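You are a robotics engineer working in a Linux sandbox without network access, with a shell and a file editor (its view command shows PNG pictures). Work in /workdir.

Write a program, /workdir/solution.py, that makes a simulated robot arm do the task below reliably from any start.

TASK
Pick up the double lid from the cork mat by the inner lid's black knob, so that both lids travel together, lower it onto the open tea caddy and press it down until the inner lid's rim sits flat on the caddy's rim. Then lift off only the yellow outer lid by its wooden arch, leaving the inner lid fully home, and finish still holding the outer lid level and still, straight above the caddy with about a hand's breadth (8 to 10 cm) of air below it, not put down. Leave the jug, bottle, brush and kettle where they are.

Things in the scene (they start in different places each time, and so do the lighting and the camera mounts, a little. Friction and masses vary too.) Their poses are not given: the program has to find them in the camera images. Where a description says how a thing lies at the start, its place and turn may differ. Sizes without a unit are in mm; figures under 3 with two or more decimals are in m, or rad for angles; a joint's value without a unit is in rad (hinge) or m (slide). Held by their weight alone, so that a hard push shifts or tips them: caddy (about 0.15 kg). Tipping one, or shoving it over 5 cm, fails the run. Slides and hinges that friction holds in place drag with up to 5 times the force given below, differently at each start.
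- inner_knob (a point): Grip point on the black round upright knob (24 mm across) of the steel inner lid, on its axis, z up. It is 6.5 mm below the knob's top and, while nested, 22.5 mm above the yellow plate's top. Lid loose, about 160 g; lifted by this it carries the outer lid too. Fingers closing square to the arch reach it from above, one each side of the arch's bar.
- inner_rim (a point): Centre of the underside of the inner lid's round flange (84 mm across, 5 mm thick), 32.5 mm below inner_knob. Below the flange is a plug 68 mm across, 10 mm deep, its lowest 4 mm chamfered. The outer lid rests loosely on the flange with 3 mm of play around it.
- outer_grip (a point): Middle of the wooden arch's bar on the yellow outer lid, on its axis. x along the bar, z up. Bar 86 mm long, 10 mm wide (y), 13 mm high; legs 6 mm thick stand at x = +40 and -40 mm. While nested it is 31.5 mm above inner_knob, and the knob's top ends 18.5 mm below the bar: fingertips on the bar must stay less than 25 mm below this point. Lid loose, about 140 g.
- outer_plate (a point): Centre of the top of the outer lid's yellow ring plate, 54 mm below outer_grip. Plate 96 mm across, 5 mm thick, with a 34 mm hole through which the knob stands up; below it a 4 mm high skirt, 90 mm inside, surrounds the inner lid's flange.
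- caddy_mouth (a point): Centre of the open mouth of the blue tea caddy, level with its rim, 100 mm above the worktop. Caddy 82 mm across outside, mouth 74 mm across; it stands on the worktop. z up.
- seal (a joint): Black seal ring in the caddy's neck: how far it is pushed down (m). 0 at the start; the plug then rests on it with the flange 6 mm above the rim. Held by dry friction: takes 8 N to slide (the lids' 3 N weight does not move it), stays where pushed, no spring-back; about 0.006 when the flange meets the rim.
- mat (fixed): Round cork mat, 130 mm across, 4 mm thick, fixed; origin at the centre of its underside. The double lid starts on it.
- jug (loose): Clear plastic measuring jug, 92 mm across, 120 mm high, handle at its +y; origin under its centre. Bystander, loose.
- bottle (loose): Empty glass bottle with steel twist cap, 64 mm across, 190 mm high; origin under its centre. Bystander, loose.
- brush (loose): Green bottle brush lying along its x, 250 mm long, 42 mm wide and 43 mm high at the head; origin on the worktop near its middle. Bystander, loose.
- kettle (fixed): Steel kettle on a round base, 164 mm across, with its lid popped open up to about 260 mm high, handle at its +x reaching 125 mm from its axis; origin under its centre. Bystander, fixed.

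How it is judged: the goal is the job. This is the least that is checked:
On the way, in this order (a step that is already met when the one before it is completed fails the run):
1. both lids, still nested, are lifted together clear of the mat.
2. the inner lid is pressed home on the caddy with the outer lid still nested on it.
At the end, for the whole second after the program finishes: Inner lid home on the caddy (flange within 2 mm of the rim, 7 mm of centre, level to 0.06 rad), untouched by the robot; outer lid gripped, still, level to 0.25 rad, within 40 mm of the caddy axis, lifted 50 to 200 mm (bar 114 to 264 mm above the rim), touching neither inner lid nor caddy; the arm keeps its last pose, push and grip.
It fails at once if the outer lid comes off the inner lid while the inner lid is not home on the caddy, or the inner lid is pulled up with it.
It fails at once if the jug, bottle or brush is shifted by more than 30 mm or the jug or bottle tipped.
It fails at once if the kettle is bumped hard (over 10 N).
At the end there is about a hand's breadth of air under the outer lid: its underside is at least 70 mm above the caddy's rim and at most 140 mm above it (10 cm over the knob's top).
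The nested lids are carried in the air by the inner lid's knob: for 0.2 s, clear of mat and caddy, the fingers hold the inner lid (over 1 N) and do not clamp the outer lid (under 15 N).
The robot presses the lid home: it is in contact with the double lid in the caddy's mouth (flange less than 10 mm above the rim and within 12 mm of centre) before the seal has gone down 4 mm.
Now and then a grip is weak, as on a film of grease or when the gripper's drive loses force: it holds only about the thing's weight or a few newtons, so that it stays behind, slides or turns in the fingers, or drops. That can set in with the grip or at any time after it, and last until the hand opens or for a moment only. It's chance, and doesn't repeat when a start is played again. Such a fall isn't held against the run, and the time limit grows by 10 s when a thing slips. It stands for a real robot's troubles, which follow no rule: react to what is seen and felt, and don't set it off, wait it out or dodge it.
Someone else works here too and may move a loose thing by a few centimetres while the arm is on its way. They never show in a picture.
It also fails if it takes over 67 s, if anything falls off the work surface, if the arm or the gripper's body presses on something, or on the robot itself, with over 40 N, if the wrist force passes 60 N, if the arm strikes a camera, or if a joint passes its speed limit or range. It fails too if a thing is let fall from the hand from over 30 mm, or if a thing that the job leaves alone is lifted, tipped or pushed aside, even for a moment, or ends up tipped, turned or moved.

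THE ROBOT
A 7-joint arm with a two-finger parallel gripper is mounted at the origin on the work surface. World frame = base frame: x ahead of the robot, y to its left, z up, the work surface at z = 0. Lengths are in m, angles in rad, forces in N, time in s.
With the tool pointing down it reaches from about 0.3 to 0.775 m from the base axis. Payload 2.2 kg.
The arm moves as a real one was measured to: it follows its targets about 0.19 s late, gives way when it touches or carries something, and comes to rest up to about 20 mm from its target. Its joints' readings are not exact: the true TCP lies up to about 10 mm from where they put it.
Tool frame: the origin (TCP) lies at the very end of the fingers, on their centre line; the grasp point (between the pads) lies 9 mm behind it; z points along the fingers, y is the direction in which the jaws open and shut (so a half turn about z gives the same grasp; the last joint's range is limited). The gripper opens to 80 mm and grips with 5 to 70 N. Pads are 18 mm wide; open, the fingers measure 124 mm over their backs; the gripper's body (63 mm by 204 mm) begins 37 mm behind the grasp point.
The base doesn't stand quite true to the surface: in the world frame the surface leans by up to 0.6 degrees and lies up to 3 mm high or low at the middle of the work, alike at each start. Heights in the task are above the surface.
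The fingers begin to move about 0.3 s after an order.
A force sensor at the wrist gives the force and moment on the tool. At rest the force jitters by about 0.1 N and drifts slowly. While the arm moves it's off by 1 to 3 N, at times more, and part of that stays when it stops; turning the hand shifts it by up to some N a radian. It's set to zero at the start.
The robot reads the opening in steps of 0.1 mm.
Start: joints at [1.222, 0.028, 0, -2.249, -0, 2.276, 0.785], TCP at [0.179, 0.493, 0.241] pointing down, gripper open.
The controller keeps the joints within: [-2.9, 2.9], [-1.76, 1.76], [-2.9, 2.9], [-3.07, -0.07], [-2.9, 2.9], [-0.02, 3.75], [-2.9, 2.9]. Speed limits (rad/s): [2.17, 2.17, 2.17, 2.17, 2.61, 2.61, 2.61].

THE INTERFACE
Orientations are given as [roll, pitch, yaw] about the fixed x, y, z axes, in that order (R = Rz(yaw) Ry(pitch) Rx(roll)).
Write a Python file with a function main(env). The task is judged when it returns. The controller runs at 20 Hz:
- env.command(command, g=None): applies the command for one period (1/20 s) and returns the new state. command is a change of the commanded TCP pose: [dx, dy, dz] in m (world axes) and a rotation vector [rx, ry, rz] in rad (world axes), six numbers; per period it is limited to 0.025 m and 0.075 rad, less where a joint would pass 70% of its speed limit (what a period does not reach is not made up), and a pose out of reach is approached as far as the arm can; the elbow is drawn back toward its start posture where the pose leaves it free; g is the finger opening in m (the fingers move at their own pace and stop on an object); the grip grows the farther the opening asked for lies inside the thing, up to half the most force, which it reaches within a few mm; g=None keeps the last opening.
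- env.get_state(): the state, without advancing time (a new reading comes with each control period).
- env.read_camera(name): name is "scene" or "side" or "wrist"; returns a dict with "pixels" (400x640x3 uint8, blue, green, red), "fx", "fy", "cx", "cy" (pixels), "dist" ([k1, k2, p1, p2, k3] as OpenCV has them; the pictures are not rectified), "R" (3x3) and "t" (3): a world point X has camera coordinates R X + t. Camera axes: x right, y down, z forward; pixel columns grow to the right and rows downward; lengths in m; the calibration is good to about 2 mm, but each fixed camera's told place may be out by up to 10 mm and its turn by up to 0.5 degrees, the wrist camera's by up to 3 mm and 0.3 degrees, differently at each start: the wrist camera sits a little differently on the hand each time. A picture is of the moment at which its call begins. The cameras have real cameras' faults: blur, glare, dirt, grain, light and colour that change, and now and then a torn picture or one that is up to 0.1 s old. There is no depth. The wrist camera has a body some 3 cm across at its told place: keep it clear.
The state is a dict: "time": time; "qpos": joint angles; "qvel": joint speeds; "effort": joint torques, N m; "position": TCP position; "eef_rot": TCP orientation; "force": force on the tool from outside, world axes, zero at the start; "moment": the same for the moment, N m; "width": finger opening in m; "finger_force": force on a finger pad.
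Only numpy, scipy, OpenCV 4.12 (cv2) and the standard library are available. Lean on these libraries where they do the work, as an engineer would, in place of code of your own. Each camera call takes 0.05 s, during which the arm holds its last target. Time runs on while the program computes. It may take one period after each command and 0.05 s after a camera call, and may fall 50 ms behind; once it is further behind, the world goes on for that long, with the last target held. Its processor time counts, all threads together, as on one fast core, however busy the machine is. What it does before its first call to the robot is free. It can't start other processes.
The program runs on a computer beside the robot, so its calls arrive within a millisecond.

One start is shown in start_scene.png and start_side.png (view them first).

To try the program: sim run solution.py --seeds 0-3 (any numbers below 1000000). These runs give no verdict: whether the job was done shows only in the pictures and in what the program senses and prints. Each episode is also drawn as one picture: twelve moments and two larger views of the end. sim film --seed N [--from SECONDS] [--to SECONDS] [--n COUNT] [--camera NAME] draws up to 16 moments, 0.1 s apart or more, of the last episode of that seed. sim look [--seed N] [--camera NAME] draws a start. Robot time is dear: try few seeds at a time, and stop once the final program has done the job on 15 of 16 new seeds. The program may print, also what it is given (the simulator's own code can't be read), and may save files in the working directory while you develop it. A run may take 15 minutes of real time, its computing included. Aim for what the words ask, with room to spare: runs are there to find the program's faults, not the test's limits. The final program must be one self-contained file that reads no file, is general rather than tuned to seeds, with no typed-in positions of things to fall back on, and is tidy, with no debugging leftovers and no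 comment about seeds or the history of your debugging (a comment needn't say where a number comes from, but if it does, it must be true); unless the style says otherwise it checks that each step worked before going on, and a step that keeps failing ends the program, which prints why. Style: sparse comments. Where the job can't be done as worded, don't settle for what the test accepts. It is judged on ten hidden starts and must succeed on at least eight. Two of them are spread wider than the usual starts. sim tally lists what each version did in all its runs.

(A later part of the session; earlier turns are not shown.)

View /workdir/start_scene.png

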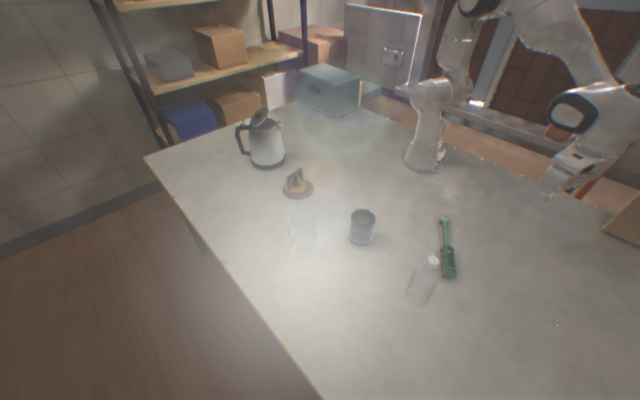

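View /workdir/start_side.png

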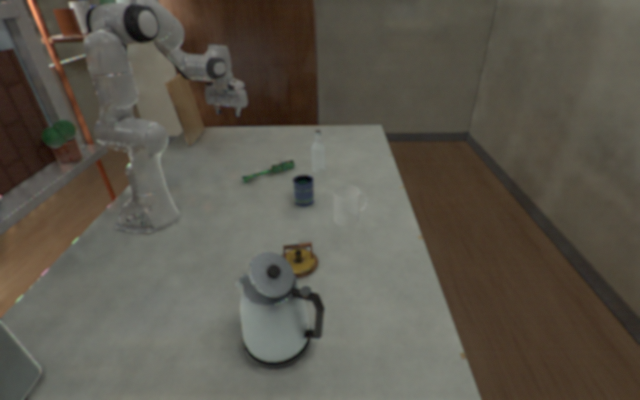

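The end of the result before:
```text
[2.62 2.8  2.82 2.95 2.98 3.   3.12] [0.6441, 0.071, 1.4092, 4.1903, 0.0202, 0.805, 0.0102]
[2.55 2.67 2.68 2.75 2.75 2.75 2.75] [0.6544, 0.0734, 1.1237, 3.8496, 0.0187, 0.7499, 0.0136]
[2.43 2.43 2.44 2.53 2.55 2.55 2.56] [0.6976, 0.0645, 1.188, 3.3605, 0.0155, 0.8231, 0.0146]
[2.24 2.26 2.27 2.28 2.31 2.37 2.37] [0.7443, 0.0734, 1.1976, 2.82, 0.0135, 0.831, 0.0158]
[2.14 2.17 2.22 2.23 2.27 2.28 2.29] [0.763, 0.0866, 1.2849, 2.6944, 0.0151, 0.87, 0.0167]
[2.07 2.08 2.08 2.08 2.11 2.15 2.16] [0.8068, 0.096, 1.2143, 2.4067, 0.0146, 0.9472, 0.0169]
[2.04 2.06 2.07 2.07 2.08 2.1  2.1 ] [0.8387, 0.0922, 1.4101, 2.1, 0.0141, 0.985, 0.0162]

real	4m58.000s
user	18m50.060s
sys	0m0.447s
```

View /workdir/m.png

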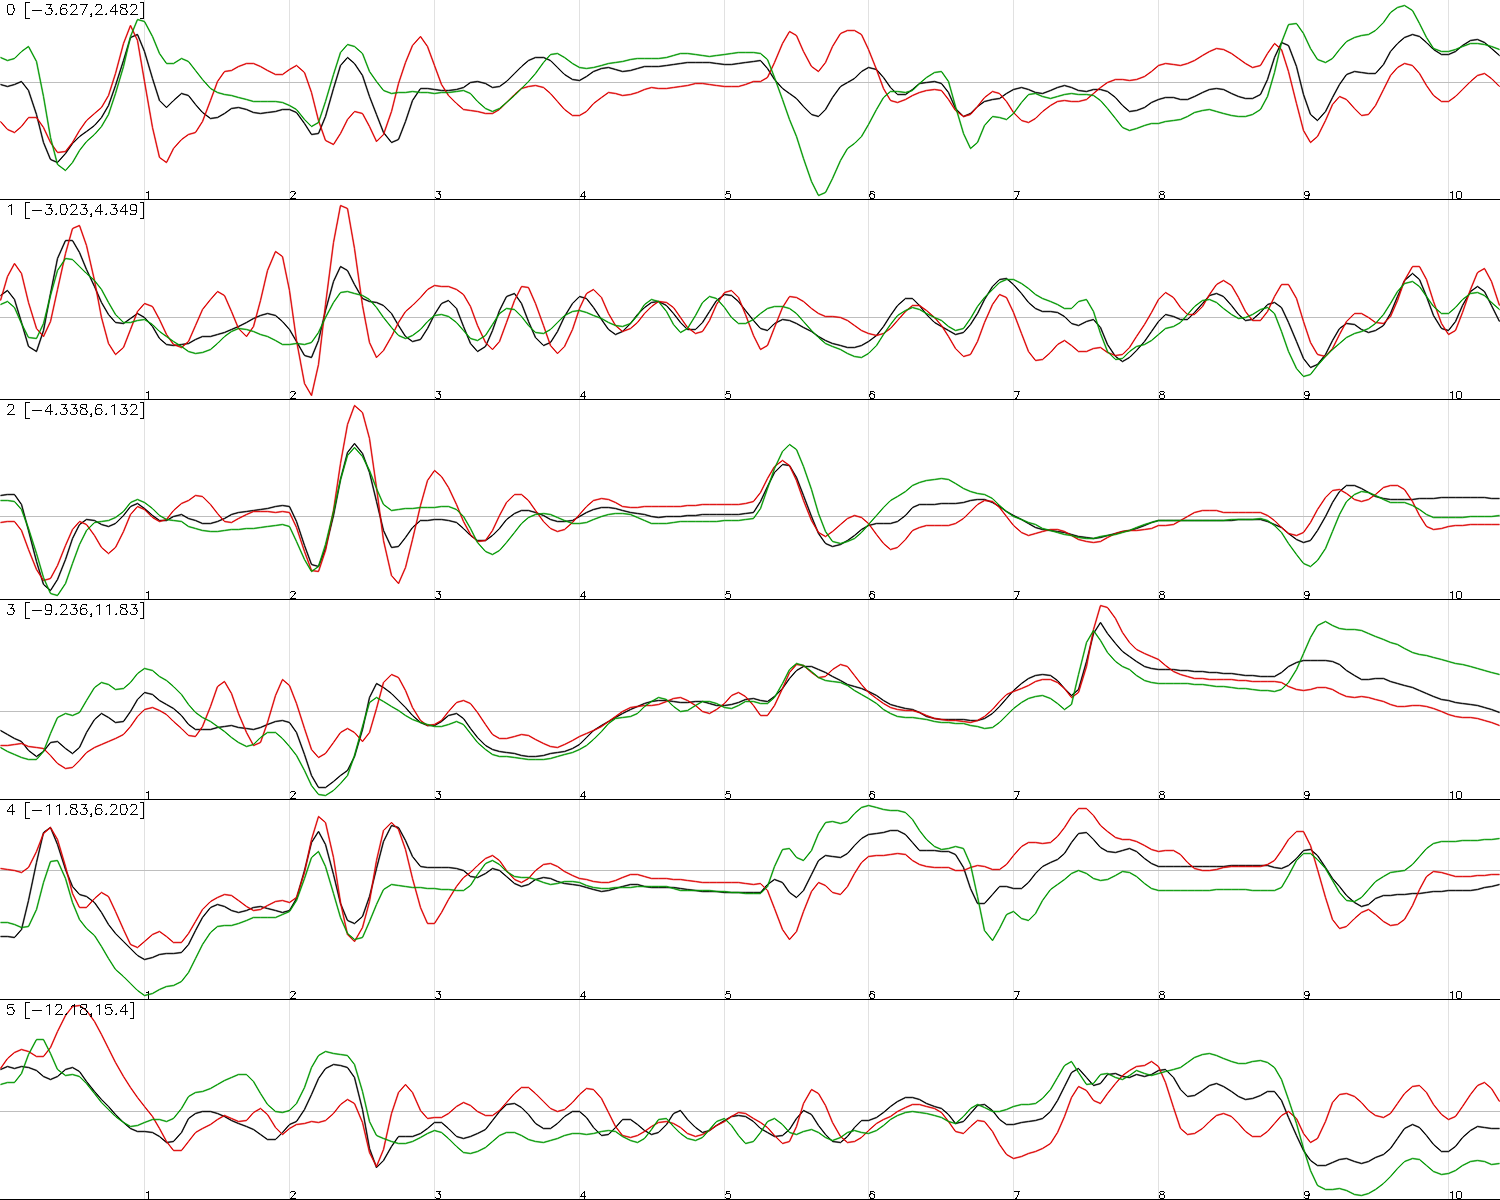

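```bash
cd /workdir; cat > f1.py <<'E'
import cv2,numpy as np,pickle,glob
from scipy.spatial.transform import Rotation as Rot
np.set_printoptions(precision=4,suppress=True,linewidth=170)
rows=[]
for f in sorted(glob.glob('data/ex2*')):
  log,pics=pickle.load(open(f,'rb'))
  p=pics[2];s=p['s'];R=Rot.from_euler('xyz',s['eef_rot']).as_matrix(); C=-p['R'].T@p['t']
  print(R.T@(C-s['position']),Rot.from_matrix(R.T@p['R'].T).as_euler('xyz'),p['fx'],p['cx'],p['cy'])
  r=[]
  for i in (7,5):
    im=cv2.GaussianBlur(pics[i]['pixels'].astype('f4'),(0,0),1.2);a=im[::4,::4].reshape(-1,3);m=a.min(1);im/=np.median(a[m>=np.median(m)],0)
    B,G,Rr=cv2.split(im)
    if i==7: r+=[((G-B)-.5*(Rr-B))[50:,120:480]*500+100,((Rr-G)-.5*(G-B))[50:,120:480]*400+100,(Rr-B)[50:,120:480]*200+50]
    else:
      c=[ (B-Rr)[:350]*400+100, im.mean(2)[:350]*200]; r+=[cv2.resize(x,None,fx=.7,fy=1) for x in c]
  rows.append(np.hstack(r))
cv2.imwrite('m.png',np.vstack(rows).clip(0,255).astype('u1'))
E
python3 f1.py
```

View /workdir/m.png

```text
[ 0.0766  0.0116 -0.0923] [-0.3641  0.0003  1.5707] 405.43333333333334 318.88888888888886 195.35555555555555
[ 0.0766  0.0116 -0.0923] [-0.3641  0.0002  1.5708] 405.43333333333334 318.88888888888886 195.35555555555555
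[ 0.0766  0.0116 -0.0923] [-0.3641  0.0003  1.5707] 405.43333333333334 318.88888888888886 195.35555555555555
[ 0.0766  0.0116 -0.0923] [-0.3641  0.0003  1.5708] 405.43333333333334 318.88888888888886 195.35555555555555
[ 0.0766  0.0116 -0.0923] [-0.3641  0.0003  1.5707] 405.43333333333334 318.88888888888886 195.35555555555555
[ 0.0766  0.0116 -0.0923] [-0.3641  0.0003  1.5707] 405.43333333333334 318.88888888888886 195.35555555555555
```

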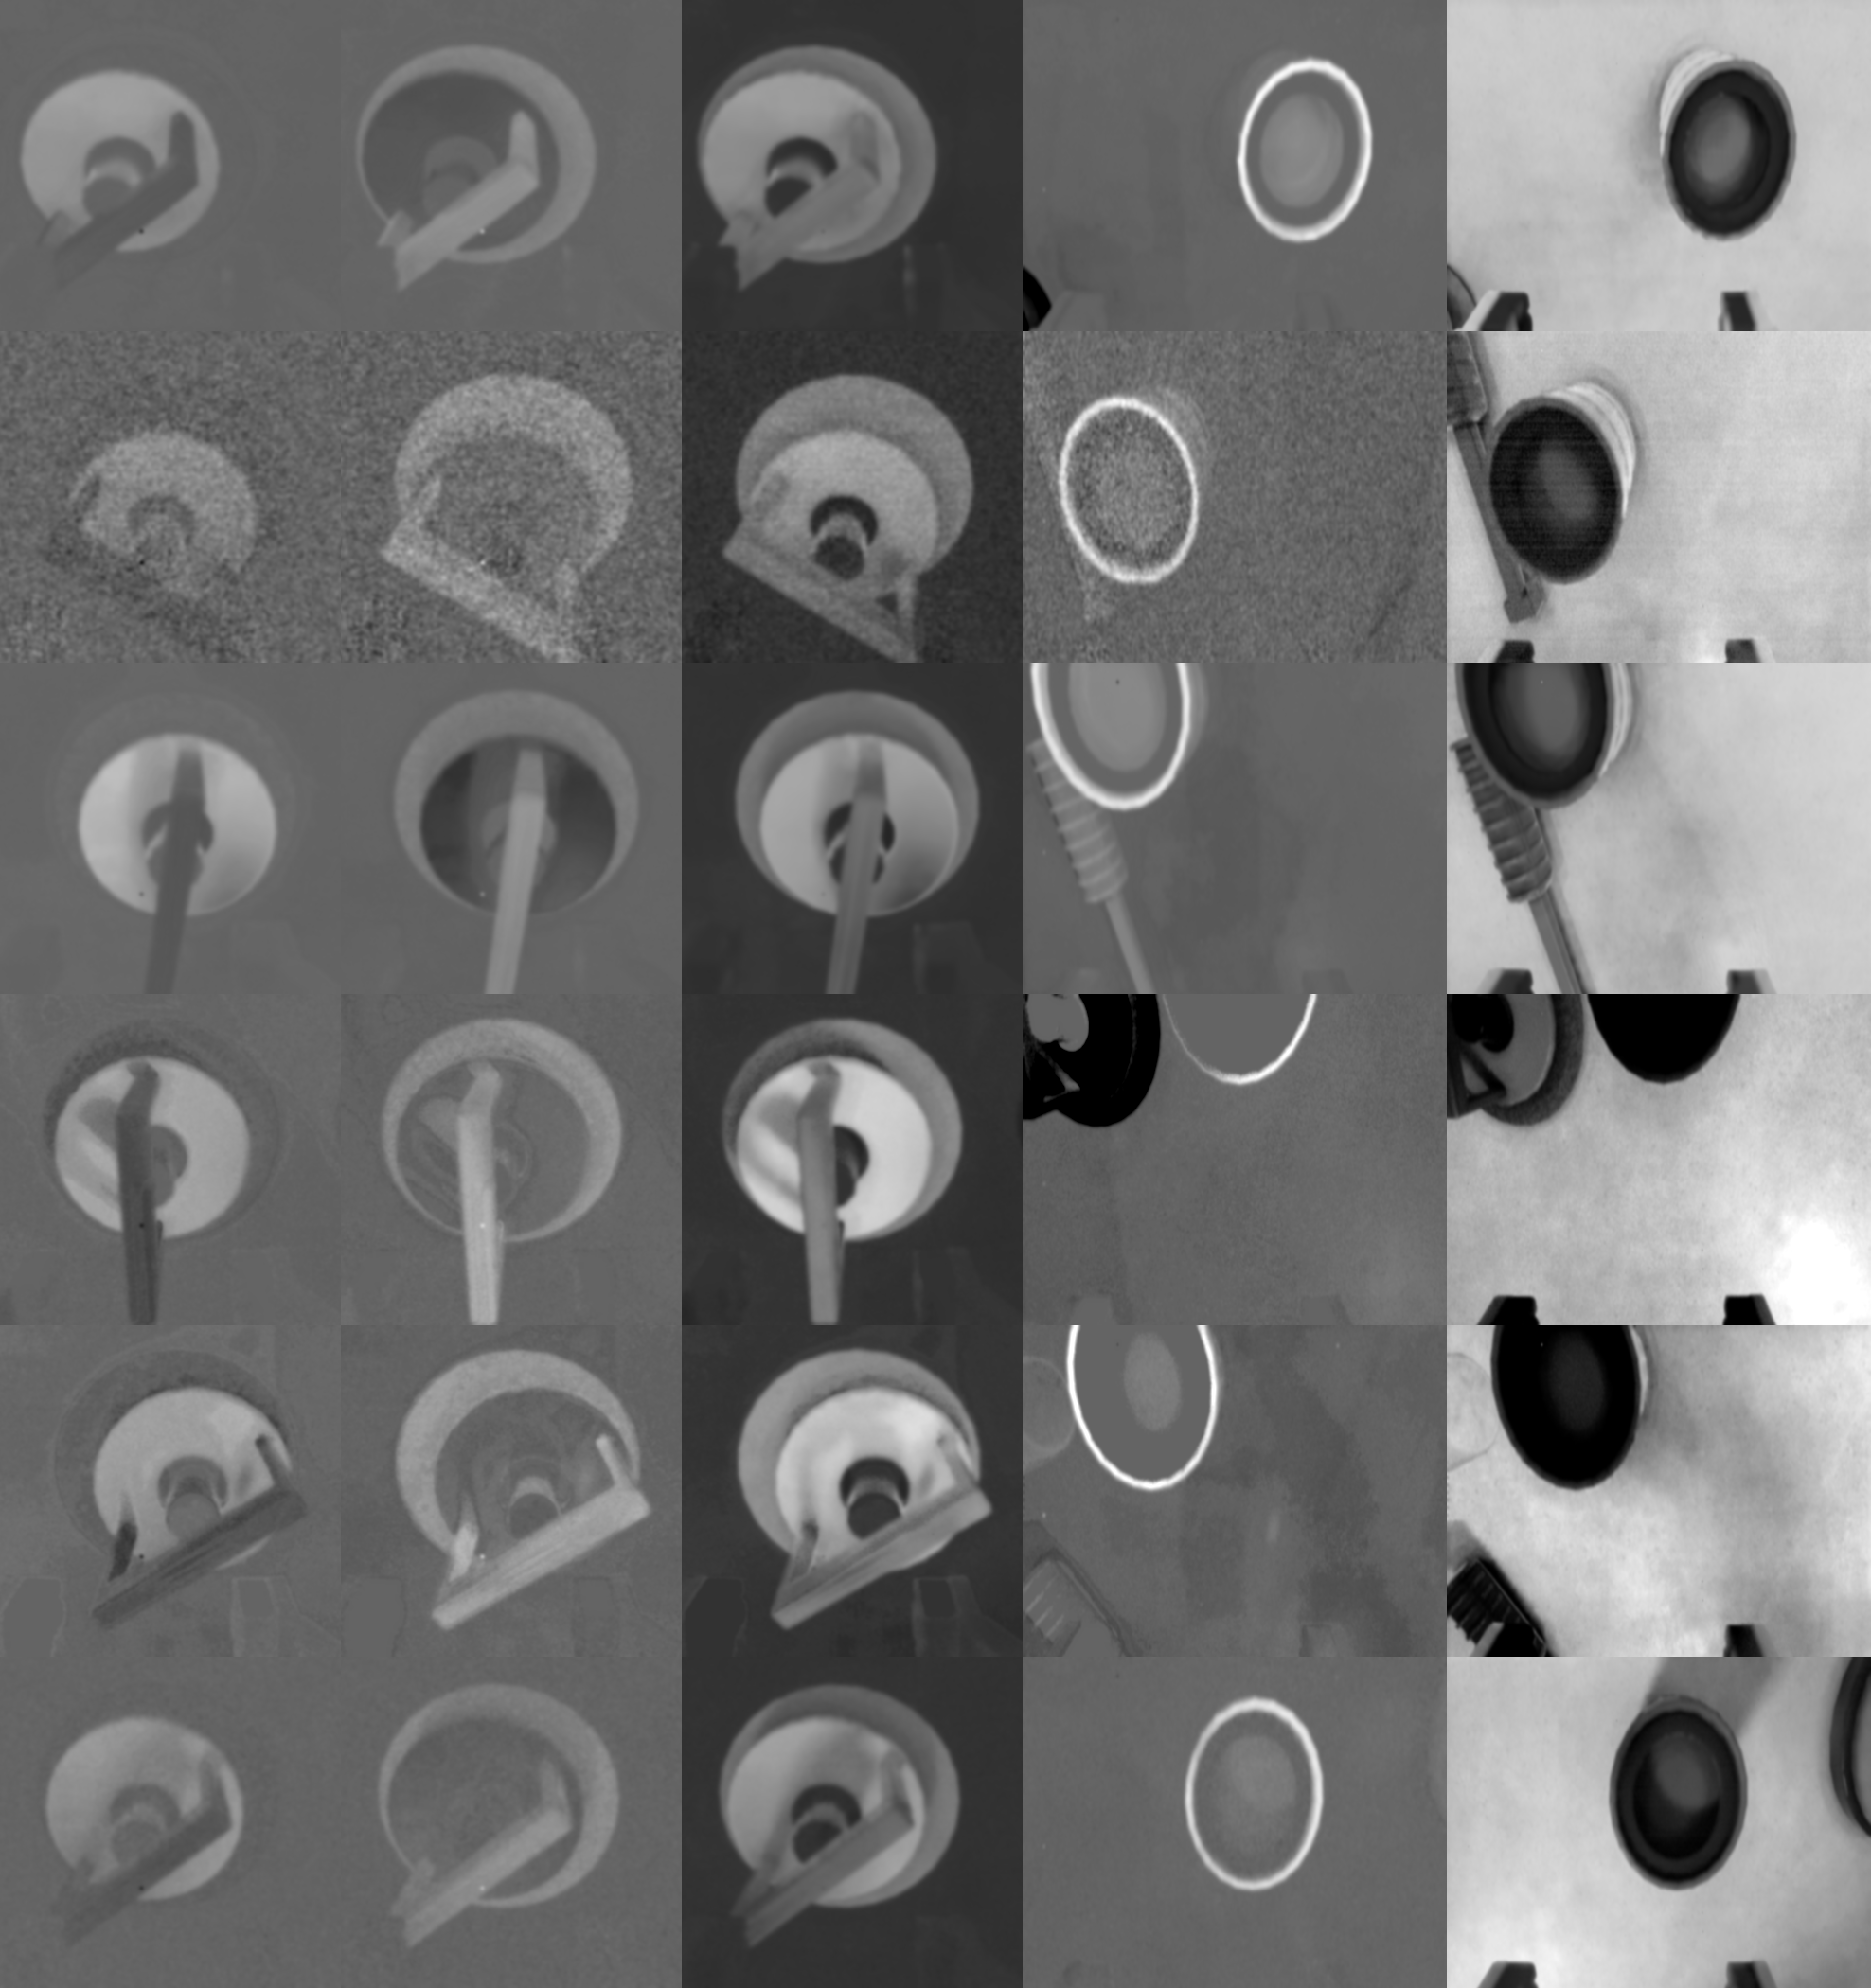

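```bash
cd /workdir; cat > solution.py <<'E'
"""Put the double lid on the tea caddy, press it home and lift off the outer lid.

Poses are (position, Rotation) pairs. The lid's frame is at the centre of the yellow
plate's top, x along the bar, z up. Units: m, rad, N, s.
"""
import itertools

import cv2
import numpy as np
from scipy.optimize import least_squares
from scipy.spatial.transform import Rotation as Rot

cv2.setNumThreads(1)

DT = 0.05
UP = np.array([0.0, 0.0, 1.0])
LEVEL = Rot.identity()
DOWN = Rot.from_rotvec([np.pi, 0, 0])

PLATE_R, SKIRT_DEPTH, HOLE_R = 0.048, 0.009, 0.017
KNOB_R, KNOB_TOP = 0.012, 0.029
BAR_WIDTH, BAR_MID, BAR_TOP = 0.010, 0.054, 0.0605
FLANGE_DEPTH, PLUG_DEPTH = 0.010, 0.020
ARCH = [((0, 0, BAR_MID), (0.043, 0.005, 0.0065)),
        ((0.04, 0, 0.024), (0.003, 0.005, 0.024)),
        ((-0.04, 0, 0.024), (0.003, 0.005, 0.024))]
PLATE_ON_MAT = 0.024
RIM_Z, RIM_R, RIM_MID_R = 0.100, 0.041, 0.039
SEAL_TRAVEL = 0.006
PALM = 0.046
BULK = {"caddy": (0.041, 0.100), "jug": (0.050, 0.120),
        "bottle": (0.032, 0.190), "kettle": (0.082, 0.260)}  # radius, height

KNOB_OPEN, BAR_OPEN = 0.054, 0.044
KNOB_SHUT = 0.018  # wider than the bar, so fingers that lose the knob cannot catch the arch
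BAR_SHUT = 0.003
PRESS_FORCE = 45.0
CARRY_Z = 0.180
FINAL_LIFT = 0.096
TRIES = 4


class Setback(Exception):
    """A step did not work and may be tried again."""


def compose(a, b):
    return a[0] + a[1].apply(b[0]), a[1] * b[1]


def inverse(a):
    return -a[1].inv().apply(a[0]), a[1].inv()


def difference(a, b):
    return np.r_[a[0] - b[0], (a[1] * b[1].inv()).as_rotvec()]


def shifted(pose, by):
    return pose[0] + by[:3], Rot.from_rotvec(by[3:]) * pose[1]


def raised(pose, dz):
    return pose[0] + dz * UP, pose[1]


def turn(yaw):
    return Rot.from_rotvec(yaw * UP)


def heading(rot):
    x = rot.apply([1, 0, 0])
    return np.arctan2(x[1], x[0])


def lean(rot):
    return np.arccos(min(1.0, abs(rot.apply(UP)[2])))


def wrap(angle):
    return (angle + np.pi) % (2 * np.pi) - np.pi


def circle(n):
    a = np.arange(n) * 2 * np.pi / n
    return np.c_[np.cos(a), np.sin(a), np.zeros(n)]


def corners(centre, half):
    return np.array(centre) + np.array(list(itertools.product((-1, 1), repeat=3))) * half


def cylinder(radius, low, high):
    return np.vstack([circle(24) * radius + z * UP for z in (low, high)])


# ---------------------------------------------------------------- vision

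GRID_STEP, GRID_ORIGIN, GRID_SIZE = 0.002, np.array([0.22, -0.62]), (360, 620)
ARCH_SOLIDS = [corners(*box) for box in ARCH]
LID_SOLIDS = ARCH_SOLIDS + [cylinder(PLATE_R, -SKIRT_DEPTH, 0)]


class View:
    """One wrist picture, white-balanced on the worktop and split into colour cues."""

    def __init__(self, shot, hand, width):
        self.hand = hand
        self.K = np.array([[shot["fx"], 0, shot["cx"]], [0, shot["fy"], shot["cy"]], [0, 0, 1]])
        self.R, self.t = np.array(shot["R"]), np.array(shot["t"])
        self.eye = -self.R.T @ self.t
        pixels = shot["pixels"]
        if np.any(shot["dist"]):
            pixels = cv2.undistort(pixels, self.K, np.array(shot["dist"]))
        image = cv2.GaussianBlur(pixels.astype(np.float32), (0, 0), 1.3)
        some = image[::6, ::6].reshape(-1, 3)
        floor = some.min(axis=1)
        white = np.maximum(np.median(some[floor >= np.median(floor)], axis=0), 1)
        b, g, r = (channel / w for channel, w in zip(cv2.split(image), white))
        self.cue = {"yellow": np.minimum(g - b - 0.35 * (r - b), r - b),
                    "wood": r - g - 0.5 * (g - b),
                    "blue": b - 0.7 * r - 0.3 * g,
                    "dark": -(r + g + b) / 3}
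        self.free = np.zeros(b.shape, np.uint8)
        self.free[3:-3, 3:-3] = 1
        for side in (-1, 1):
            finger = [(x, side * (width / 2 + y), z) for x in (-0.013, 0.013)
                      for y, z in ((-0.003, 0.003), (0.016, 0.003), (-0.003, -0.04), (0.034, -0.04))]
            self.blank(self.free, hand, [np.array(finger)])

    def project(self, points):
        h = (points @ self.R.T + self.t) @ self.K.T
        return h[..., :2] / np.maximum(h[..., 2:], 0.005)

    def blank(self, mask, pose, solids, margin=0):
        for solid in solids:
            hull = cv2.convexHull(self.project(pose[0] + pose[1].apply(solid)).round().astype(np.int32))
            cv2.fillConvexPoly(mask, hull, 0)
            if margin:
                cv2.polylines(mask, [hull], True, 0, 2 * margin)
        return mask

    def plane(self, image, z):
        """The image resampled on a world grid at height z; columns are x, rows y."""
        grid = np.array([[GRID_STEP, 0, GRID_ORIGIN[0]], [0, GRID_STEP, GRID_ORIGIN[1]], [0, 0, z]])
        homography = self.K @ (self.R @ grid + np.outer(self.t, UP))
        return cv2.warpPerspective(image.astype(np.float32), homography, GRID_SIZE,
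                                   flags=cv2.INTER_LINEAR | cv2.WARP_INVERSE_MAP)


def sample(image, uv):
    uv = uv.astype(np.float32)
    return cv2.remap(image, uv[..., 0], uv[..., 1], cv2.INTER_LINEAR)


def ring(inner, outer):
    """Unit-sum ring kernel on the world grid, and the bearing of its cells."""
    n = int(outer / GRID_STEP) + 1
    y, x = np.mgrid[-n:n + 1, -n:n + 1] * GRID_STEP
    r = np.hypot(x, y)
    kernel = np.clip(np.minimum(r - inner, outer - r) / GRID_STEP + 0.5, 0, 1)
    return kernel / kernel.sum(), np.arctan2(y, x)


def convolve(image, kernel):
    return cv2.filter2D(image, -1, kernel.astype(np.float32), borderType=cv2.BORDER_CONSTANT)


def peak(score, z):
    _, best, _, cell = cv2.minMaxLoc(score)
    return np.r_[GRID_ORIGIN + GRID_STEP * np.array(cell), z], best


def ring_contrast(view, cue, z, inside, outside):
    """Where the cue is highest in one horizontal ring as against another."""
    free = view.plane(view.free, z)
    image = view.plane(view.cue[cue], z) * free
    means = []
    for bounds in (inside, outside):
        kernel = ring(*bounds)[0]
        means.append(convolve(image, kernel) / np.maximum(convolve(free, kernel), 0.4))
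    return peak(means[0] - np.maximum(means[1], 0), z)


def ring_edges(view, free, z, radius):
    """Map of how well the picture's edges, however faint, follow a horizontal circle."""
    image = cv2.GaussianBlur(view.plane(view.cue["dark"], z), (0, 0), 0.7)
    free = cv2.erode(view.plane(free, z), np.ones((5, 5)))
    gx, gy = cv2.Sobel(image, -1, 1, 0), cv2.Sobel(image, -1, 0, 1)
    power = gx * gx + gy * gy
    weight = free / (power + 3 * np.median(power[free > 0.5]) + 1e-9)
    kernel, bearing = ring(radius - 0.003, radius + 0.003)
    return (convolve((gx * gx - gy * gy) * weight, kernel * np.cos(2 * bearing))
            + convolve(2 * gx * gy * weight, kernel * np.sin(2 * bearing)))


def find_bystanders(view):
    """Places of those of jug, bottle and kettle that show in a view from high up."""
    coloured = np.maximum.reduce([abs(view.cue[c]) for c in ("yellow", "wood", "blue")])
    plain = view.free & (cv2.dilate(cv2.blur(coloured, (5, 5)), np.ones((13, 13))) < 0.09)
    pale = plain & (cv2.dilate(view.cue["dark"], np.ones((13, 13))) < -0.45)
    scores = {"jug": (ring_edges(view, pale, 0.12, 0.045) + ring_edges(view, pale, 0.003, 0.043)) / 2,
              "bottle": ring_edges(view, pale, 0.003, 0.030),
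              "kettle": ring_edges(view, plain, 0.012, 0.081)}
    return {name: peak(score, 0) for name, score in scores.items()}


def box_outline(centre, half, eye):
    """Points, tangents and outward directions along a box's silhouette."""
    centre, half, axes = np.array(centre), np.array(half), np.eye(3)
    rows = []
    for k, si, sj in itertools.product(range(3), (-1, 1), (-1, 1)):
        ni, nj = si * axes[k - 1], sj * axes[k - 2]
        middle = centre + (ni + nj) * half
        if ((eye - middle) @ ni > 0) != ((eye - middle) @ nj > 0):
            along = np.linspace(0.002 - half[k], half[k] - 0.002, max(2, int(half[k] / 0.0012)))
            rows += [(middle + s * axes[k], axes[k], ni + nj) for s in along]
    return np.array(rows).reshape(-1, 3, 3).transpose(1, 0, 2)


def lid_curves(view, pose):
    eye = pose[1].inv().apply(view.eye - pose[0])
    out = circle(120)
    tangent = np.cross(UP, out)
    wall_shows = out @ eye > PLATE_R
    outline = out * PLATE_R - np.outer(wall_shows, UP) * SKIRT_DEPTH
    free = view.blank(view.free.copy(), pose, ARCH_SOLIDS, 5)
    view.blank(free, pose, [cylinder(KNOB_R, -0.005, KNOB_TOP)], 5)
    curves = [("yellow", "edge", 0.012, free, outline, tangent, out),
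              ("yellow", "edge", 0.012, free, out[::3] * HOLE_R, tangent[::3], -out[::3])]
    for i, box in enumerate(ARCH):
        free = view.blank(view.free.copy(), pose, ARCH_SOLIDS[:i] + ARCH_SOLIDS[i + 1:], 4)
        curves.append(("wood", "edge", 0.008, free, *box_outline(*box, eye)))
    return curves


def rim_curves(view, pose):
    out = circle(120)
    tangent = np.cross(UP, out)
    clear = out @ (view.eye - pose[0]) < RIM_R
    return [("blue", "ridge", 0.02, view.free, out * RIM_MID_R, tangent, out),
            ("dark", "edge", 0.03, view.free, out[clear] * RIM_R, tangent[clear], out[clear])]


def match_curve(view, pose, reach, cue, kind, strong, free, points, tangents, outward):
    """Search across a projected model curve for its edge or ridge in the picture."""
    def to_image(p):
        return view.project(pose[0] + pose[1].apply(p))

    seen = sample(free, to_image(points)[None])[0] > 0 if len(points) else np.zeros(0, bool)
    if not seen.any():
        return np.zeros((0, 8))
    points, tangents, outward = points[seen], tangents[seen], outward[seen]
    uv = to_image(points)
    along = to_image(points + 1e-3 * tangents) - uv
    along /= np.linalg.norm(along, axis=1, keepdims=True) + 1e-9
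    normal = along[:, ::-1] * [1, -1]
    normal *= np.sign(np.sum(normal * (to_image(points + 1e-3 * outward) - uv), axis=1))[:, None]
    span = 2 if kind == "edge" else int(round(0.004 * view.K[0, 0] / np.linalg.norm(view.eye - pose[0])))
    steps = np.arange(-reach - span - 1, reach + span + 2)
    lines = uv[:, None] + steps[:, None] * normal[:, None]
    profile = np.mean([sample(view.cue[cue], lines + s * along[:, None]) for s in (-2, 0, 2)], axis=0)
    inner, outer = profile[:, :-2 * span], profile[:, 2 * span:]
    if kind == "edge":
        response = (inner - outer) / 2
    else:
        response = profile[:, span:-span] - (np.maximum(inner, 0) + np.maximum(outer, 0)) / 2
    steps = steps[span:-span]
    usable = sample(free, lines[:, span:-span]) > 0
    best = (response * usable * (1 - 0.4 * (steps / reach) ** 2))[:, 1:-1].argmax(axis=1) + 1
    a, b, c = (response[np.arange(len(best)), best + i] for i in (-1, 0, 1))
    offset = steps[best] + np.clip((c - a) / (2 * np.maximum(2 * b - a - c, 1e-6)), -1, 1)
    weight = np.clip(b / strong - 1, 0, 1) * (b >= np.maximum(a, c) * 0.9)
    return np.c_[points, normal, uv + offset[:, None] * normal, weight]


def fit(view, curves, guess, slack, reaches=(14, 7, 4, 3)):
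    """Fit a model's curves to a view. Returns the pose and the share of points that agree."""
    pose, x = guess, np.zeros(6)
    for reach in reaches:
        found = np.vstack([match_curve(view, pose, reach, *curve) for curve in curves(view, pose)])
        if np.count_nonzero(found[:, 7]) < 20:
            return guess, 0.0
        points, normal, target, weight = found[:, :3], found[:, 3:5], found[:, 5:7], found[:, 7]

        def misfit(x):
            p, rot = shifted(guess, x * slack)
            return np.sum((view.project(p + rot.apply(points)) - target) * normal, axis=1)

        def residuals(x):
            return np.r_[np.sqrt(weight) * np.arcsinh(misfit(x) * 3 / reach) * reach / 3, 3 * x]

        x = least_squares(residuals, x, loss="soft_l1", f_scale=reach / 3, max_nfev=6, xtol=1e-3).x
        pose = shifted(guess, x * slack)
    return pose, np.sum(weight * (abs(misfit(x)) < 2.5)) / max(len(weight), 80)


LEVEL_SLACK = np.array([0.03, 0.03, 0.02, 0.003, 0.003, 0.5])
TILTED_SLACK = np.array([0.03, 0.03, 0.03, 0.3, 0.3, 0.5])
RIM_SLACK = np.array([0.03, 0.03, 0.01, 1e-4, 1e-4, 1e-4])


def bar_heading(view, place):
    yaws = np.linspace(-np.pi / 2, np.pi / 2, 60, endpoint=False)
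    along = np.c_[np.cos(yaws), np.sin(yaws), 0 * yaws][:, None]
    lines = place + BAR_MID * UP + along * np.linspace(-0.04, 0.04, 33)[:, None]
    wood = view.cue["wood"] * view.free
    middle, left, right = (sample(wood, view.project(lines + s * np.cross(UP, along))).mean(axis=1)
                           for s in (0, 0.012, -0.012))
    return yaws[np.argmax(middle - (left + right) / 2)]


def find_lid(view, heights):
    """Pose of the outer lid, whose plate is near one of the given heights, or None."""
    fits = []
    for z in heights:
        place, score = ring_contrast(view, "yellow", z, (0.020, 0.047), (0.050, 0.058))
        if score > 0.03:
            fits.append(fit(view, lid_curves, (place, turn(bar_heading(view, place))), LEVEL_SLACK))
    if not fits:
        return None
    pose, quality = max(fits, key=lambda f: f[1])
    if quality < 0.7:
        tilted, better = fit(view, lid_curves, pose, TILTED_SLACK, (24, 14, 7, 4, 3))
        if better > quality + 0.1 and lean(tilted[1]) > 0.06:
            pose, quality = tilted, better
    return pose if quality > 0.4 else None


def find_rim(view):
    """Centre of the open caddy's mouth, or None."""
    place, score = ring_contrast(view, "blue", RIM_Z, (0.036, 0.042), (0.028, 0.034))
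    if score < 0.02:
        return None
    pose, quality = fit(view, rim_curves, (place, LEVEL), RIM_SLACK, (10, 6, 4, 3))
    return pose if quality > 0.4 else None
E
cat > dbg.py <<'E'
import cv2,numpy as np,pickle,glob,time
from solution import *
np.set_printoptions(precision=1,suppress=True,linewidth=170)
def mk(p):
    s=p['s'];return View(p,(s['position'],Rot.from_euler('xyz',s['eef_rot'])),s['width'])
def show(p):
    im=p['pixels'].astype('f4');return np.clip(im/np.percentile(im.reshape(-1,3),65,axis=0)*150,0,255).astype('u1')
def draw(im,v,curves,pose):
    for c in curves(v,pose):
        m=match_curve(v,pose,3,*c)
        if len(m):
            for uv,w in zip(v.project(pose[0]+pose[1].apply(m[:,:3])),m[:,7]): cv2.circle(im,tuple((uv*8).round().astype(int)),7,(0,255,0) if w>.5 else (0,0,255),-1,8,3)
def fmt(p): return 'None' if p is None else f"{p[0]*1e3} {p[1].as_euler('xyz')*57.3}"
def tile(I,n,fn='m.png'):
    I=I+[np.zeros_like(I[0])]*(-len(I)%n);cv2.imwrite(fn,np.vstack([np.hstack(I[i:i+n]) for i in range(0,len(I),n)]))
E
cat > t1.py <<'E'
from dbg import *
I=[];I2=[]
for f in sorted(glob.glob('data/ex2*')):
  log,pics=pickle.load(open(f,'rb'));print(f)
  for i in range(3,8):
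    t=time.process_time();v=mk(pics[i]);t1=time.process_time();im=show(pics[i])
    L=find_lid(v,[.024]) if i in(3,6,7) else None;t2=time.process_time();C=find_rim(v) if i<6 else None;t3=time.process_time()
    print(i,fmt(L),L and round(fit(v,lid_curves,L,LEVEL_SLACK,(3,))[1],2),'|',fmt(C),C and round(fit(v,rim_curves,C,RIM_SLACK,(3,))[1],2),np.diff([t,t1,t2,t3])*1e3)
    if L and i>3: print('     tilt',fmt(fit(v,lid_curves,L,TILTED_SLACK,(4,3))[0]))
    if L: draw(im,v,lid_curves,L)
    if C: draw(im,v,rim_curves,C)
    if i==3:
        B=find_bystanders(v);print('   ',{k:(b[0][:2]*1e3,round(b[1],2)) for k,b in B.items()},time.process_time()-t3)
        for k,b in B.items():
            for z in (0,BULK[k][1]): cv2.polylines(im,[v.project(b[0]+circle(30)*BULK[k][0]+z*UP).astype('i4')],True,(255,255,0))
        I2.append(im)
    if i in (5,7): I.append(im)
tile(I,3);tile(I2,2,'m2.png')
E
OMP_NUM_THREADS=1 python3 t1.py
```

View /workdir/m.png

View /workdir/m2.png

```text
data/ex2_4351.pk
3 [429.8 218.1  18.2] [  0.    0.  -49.6] 1.0 | [624.3 -97.6  92.6] [ 0. -0. -0.] 1.0 [ 21.4 169.2 136.8]
    {'jug': (array([608., -60.]), 0.41), 'bottle': (array([666., 366.]), 0.53), 'kettle': (array([646., -86.]), 0.23)} 0.21554888500000002
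4 None None | [ 587.5 -111.4   99.6] [-0. -0.  0.] 0.99 [ 12.1  13.1 107.7]
5 None None | [ 588.2 -110.1  101.6] [-0. -0.  0.] 0.98 [  7.   14.2 101.5]
6 [431.  219.1  27.7] [  0.7  -0.4 -49.4] 1.0 | None None [ 11.7 180.6   0. ]
     tilt [431.1 219.1  27.6] [  1.   -0.2 -49.4]
7 [429.3 219.1  27.4] [  0.5   0.  -50.1] 0.93 | None None [  6.8 153.6   0. ]
     tilt [429.3 219.2  27. ] [  1.    0.4 -49.8]
data/ex2_5177.pk
3 [ 504.  -268.8   17.4] [ 0.   0.  50.8] 0.92 | None None [ 10.9 149.9  53. ]
    {'jug': (array([780.,  42.]), 0.24), 'bottle': (array([608., 364.]), 0.41), 'kettle': (array([ 478., -442.]), 0.35)} 0.167875805
4 None None | [389.2 243.6 104.9] [ 0. -0.  0.] 0.89 [ 7.2 20.8 96.6]
5 None None | [389.1 244.2 107.1] [-0. -0. -0.] 0.81 [ 11.4  15.4 105.3]
6 [ 500.1 -263.1   27.4] [-0.1 -0.  52.3] 0.8 | None None [ 10.9 205.6   0. ]
     tilt [ 500.2 -263.1   26.7] [-0.8 -1.  52. ]
7 [ 500.  -262.3   28.9] [ 0.   0.  52.5] 0.79 | None None [ 11.7 167.1   0. ]
     tilt [ 499.8 -262.4   29.9] [ 0.9  0.7 52.4]
data/ex2_5429.pk
3 [539.6 -71.8  26.5] [ 0.   0.  -9.4] 0.98 | [534.5 278.2  97.4] [ 0.  0. -0.] 0.75 [  9.9 145.8 104.3]
    {'jug': (array([780.,  18.]), 0.22), 'bottle': (array([632., 366.]), 0.37), 'kettle': (array([ 510., -422.]), 0.43)} 0.18917598299999971
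4 None None | [557.1 293.6 107.7] [ 0. -0. -0.] 0.88 [12.4 12.5 94.6]
5 None None | [556.9 294.4 109.5] [-0. -0.  0.] 0.81 [ 6.3 13.3 92.8]
6 [539.2 -69.7  29.6] [-0.  -0.  -8.7] 1.0 | None None [  9.8 195.2   0. ]
     tilt [539.1 -69.8  29.7] [-0.2 -1.  -8.6]
7 [538.2 -69.2  30. ] [-0.1 -0.  -8.3] 1.0 | None None [ 10.8 200.9   0. ]
     tilt [538.2 -69.2  30.5] [-0.3 -1.  -8.4]
data/ex2_5493.pk
3 [551.2  -6.   20. ] [-0.   0.  -0.4] 1.0 | [ 566.  -142.7  101.4] [-0. -0. -0.] 1.0 [ 10.5 165.6 113.6]
    {'jug': (array([730.,   2.]), 0.6), 'bottle': (array([744., -10.]), 0.61), 'kettle': (array([758.,  28.]), 0.3)} 0.2506313630000001
4 None None | [ 562.6 -141.4  103.7] [ 0. -0. -0.] 0.98 [  7.3  24.4 135.9]
5 None None | [ 562.1 -140.2  103.3] [ 0. -0. -0.] 0.83 [ 11.   15.8 100.5]
6 [548.5  -3.7  26.5] [-0.1 -0.   0.2] 0.96 | None None [  7.4 155.1   0. ]
     tilt [548.5  -3.7  26.6] [-0.2 -0.1  0.2]
7 [547.6  -3.   26.1] [ 0.  -0.  -0.4] 0.96 | None None [ 10.  152.5   0. ]
     tilt [547.6  -3.   26.5] [ 0.1 -0.6 -0.4]
data/ex2_5850.pk
3 [ 587.3 -164.2   23.5] [  0.   -0.  -54.9] 0.92 | [610.6 264.9 102.7] [ 0. -0.  0.] 1.0 [  7.1 144.5  87.4]
    {'jug': (array([752.,  16.]), 0.29), 'bottle': (array([712., 300.]), 0.42), 'kettle': (array([ 530., -364.]), 0.52)} 0.17861610900000002
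4 None None | [610.  266.9 106.7] [ 0. -0.  0.] 1.0 [ 6.  11.3 85.6]
5 None None | [609.6 268.1 108.3] [-0. -0.  0.] 1.0 [ 9.2 13.  82.7]
6 [ 584.4 -161.2   28.6] [  0.   -0.  -55.3] 0.93 | None None [  8.9 156.5   0. ]
     tilt [ 584.3 -161.1   28.4] [  0.2  -0.9 -55. ]
7 [ 584.2 -160.3   29.3] [  0.   -0.  -55.5] 0.84 | None None [  9.7 162.5   0. ]
     tilt [ 584.2 -160.2   28.6] [  0.5   0.1 -55.4]
data/ex2_6366.pk
3 [641.9  55.4  26.7] [  0.   -0.  -50.4] 0.89 | [ 497.4 -110.5   93.8] [-0. -0. -0.] 0.95 [ 15.6 162.3 111.4]
    {'jug': (array([ 580., -156.]), 0.32), 'bottle': (array([606., 320.]), 0.61), 'kettle': (array([ 522., -330.]), 0.61)} 0.17342950699999982
4 None None | [ 496.  -108.6  101.8] [-0. -0. -0.] 1.0 [ 6.1 10.7 91.9]
5 None None | [ 496.6 -107.6  104. ] [-0. -0. -0.] 0.98 [ 9.  13.1 94.5]
6 [639.1  55.3  29.3] [  0.5  -0.4 -50.3] 0.81 | None None [  8.6 147.9   0. ]
     tilt [639.2  55.4  29.2] [  0.8  -0.4 -50.2]
7 [637.8  56.   29.3] [  0.2  -0.  -50.4] 0.79 | None None [  9.1 150.6   0. ]
     tilt [637.8  56.   28.9] [  0.5   0.6 -50.5]
```

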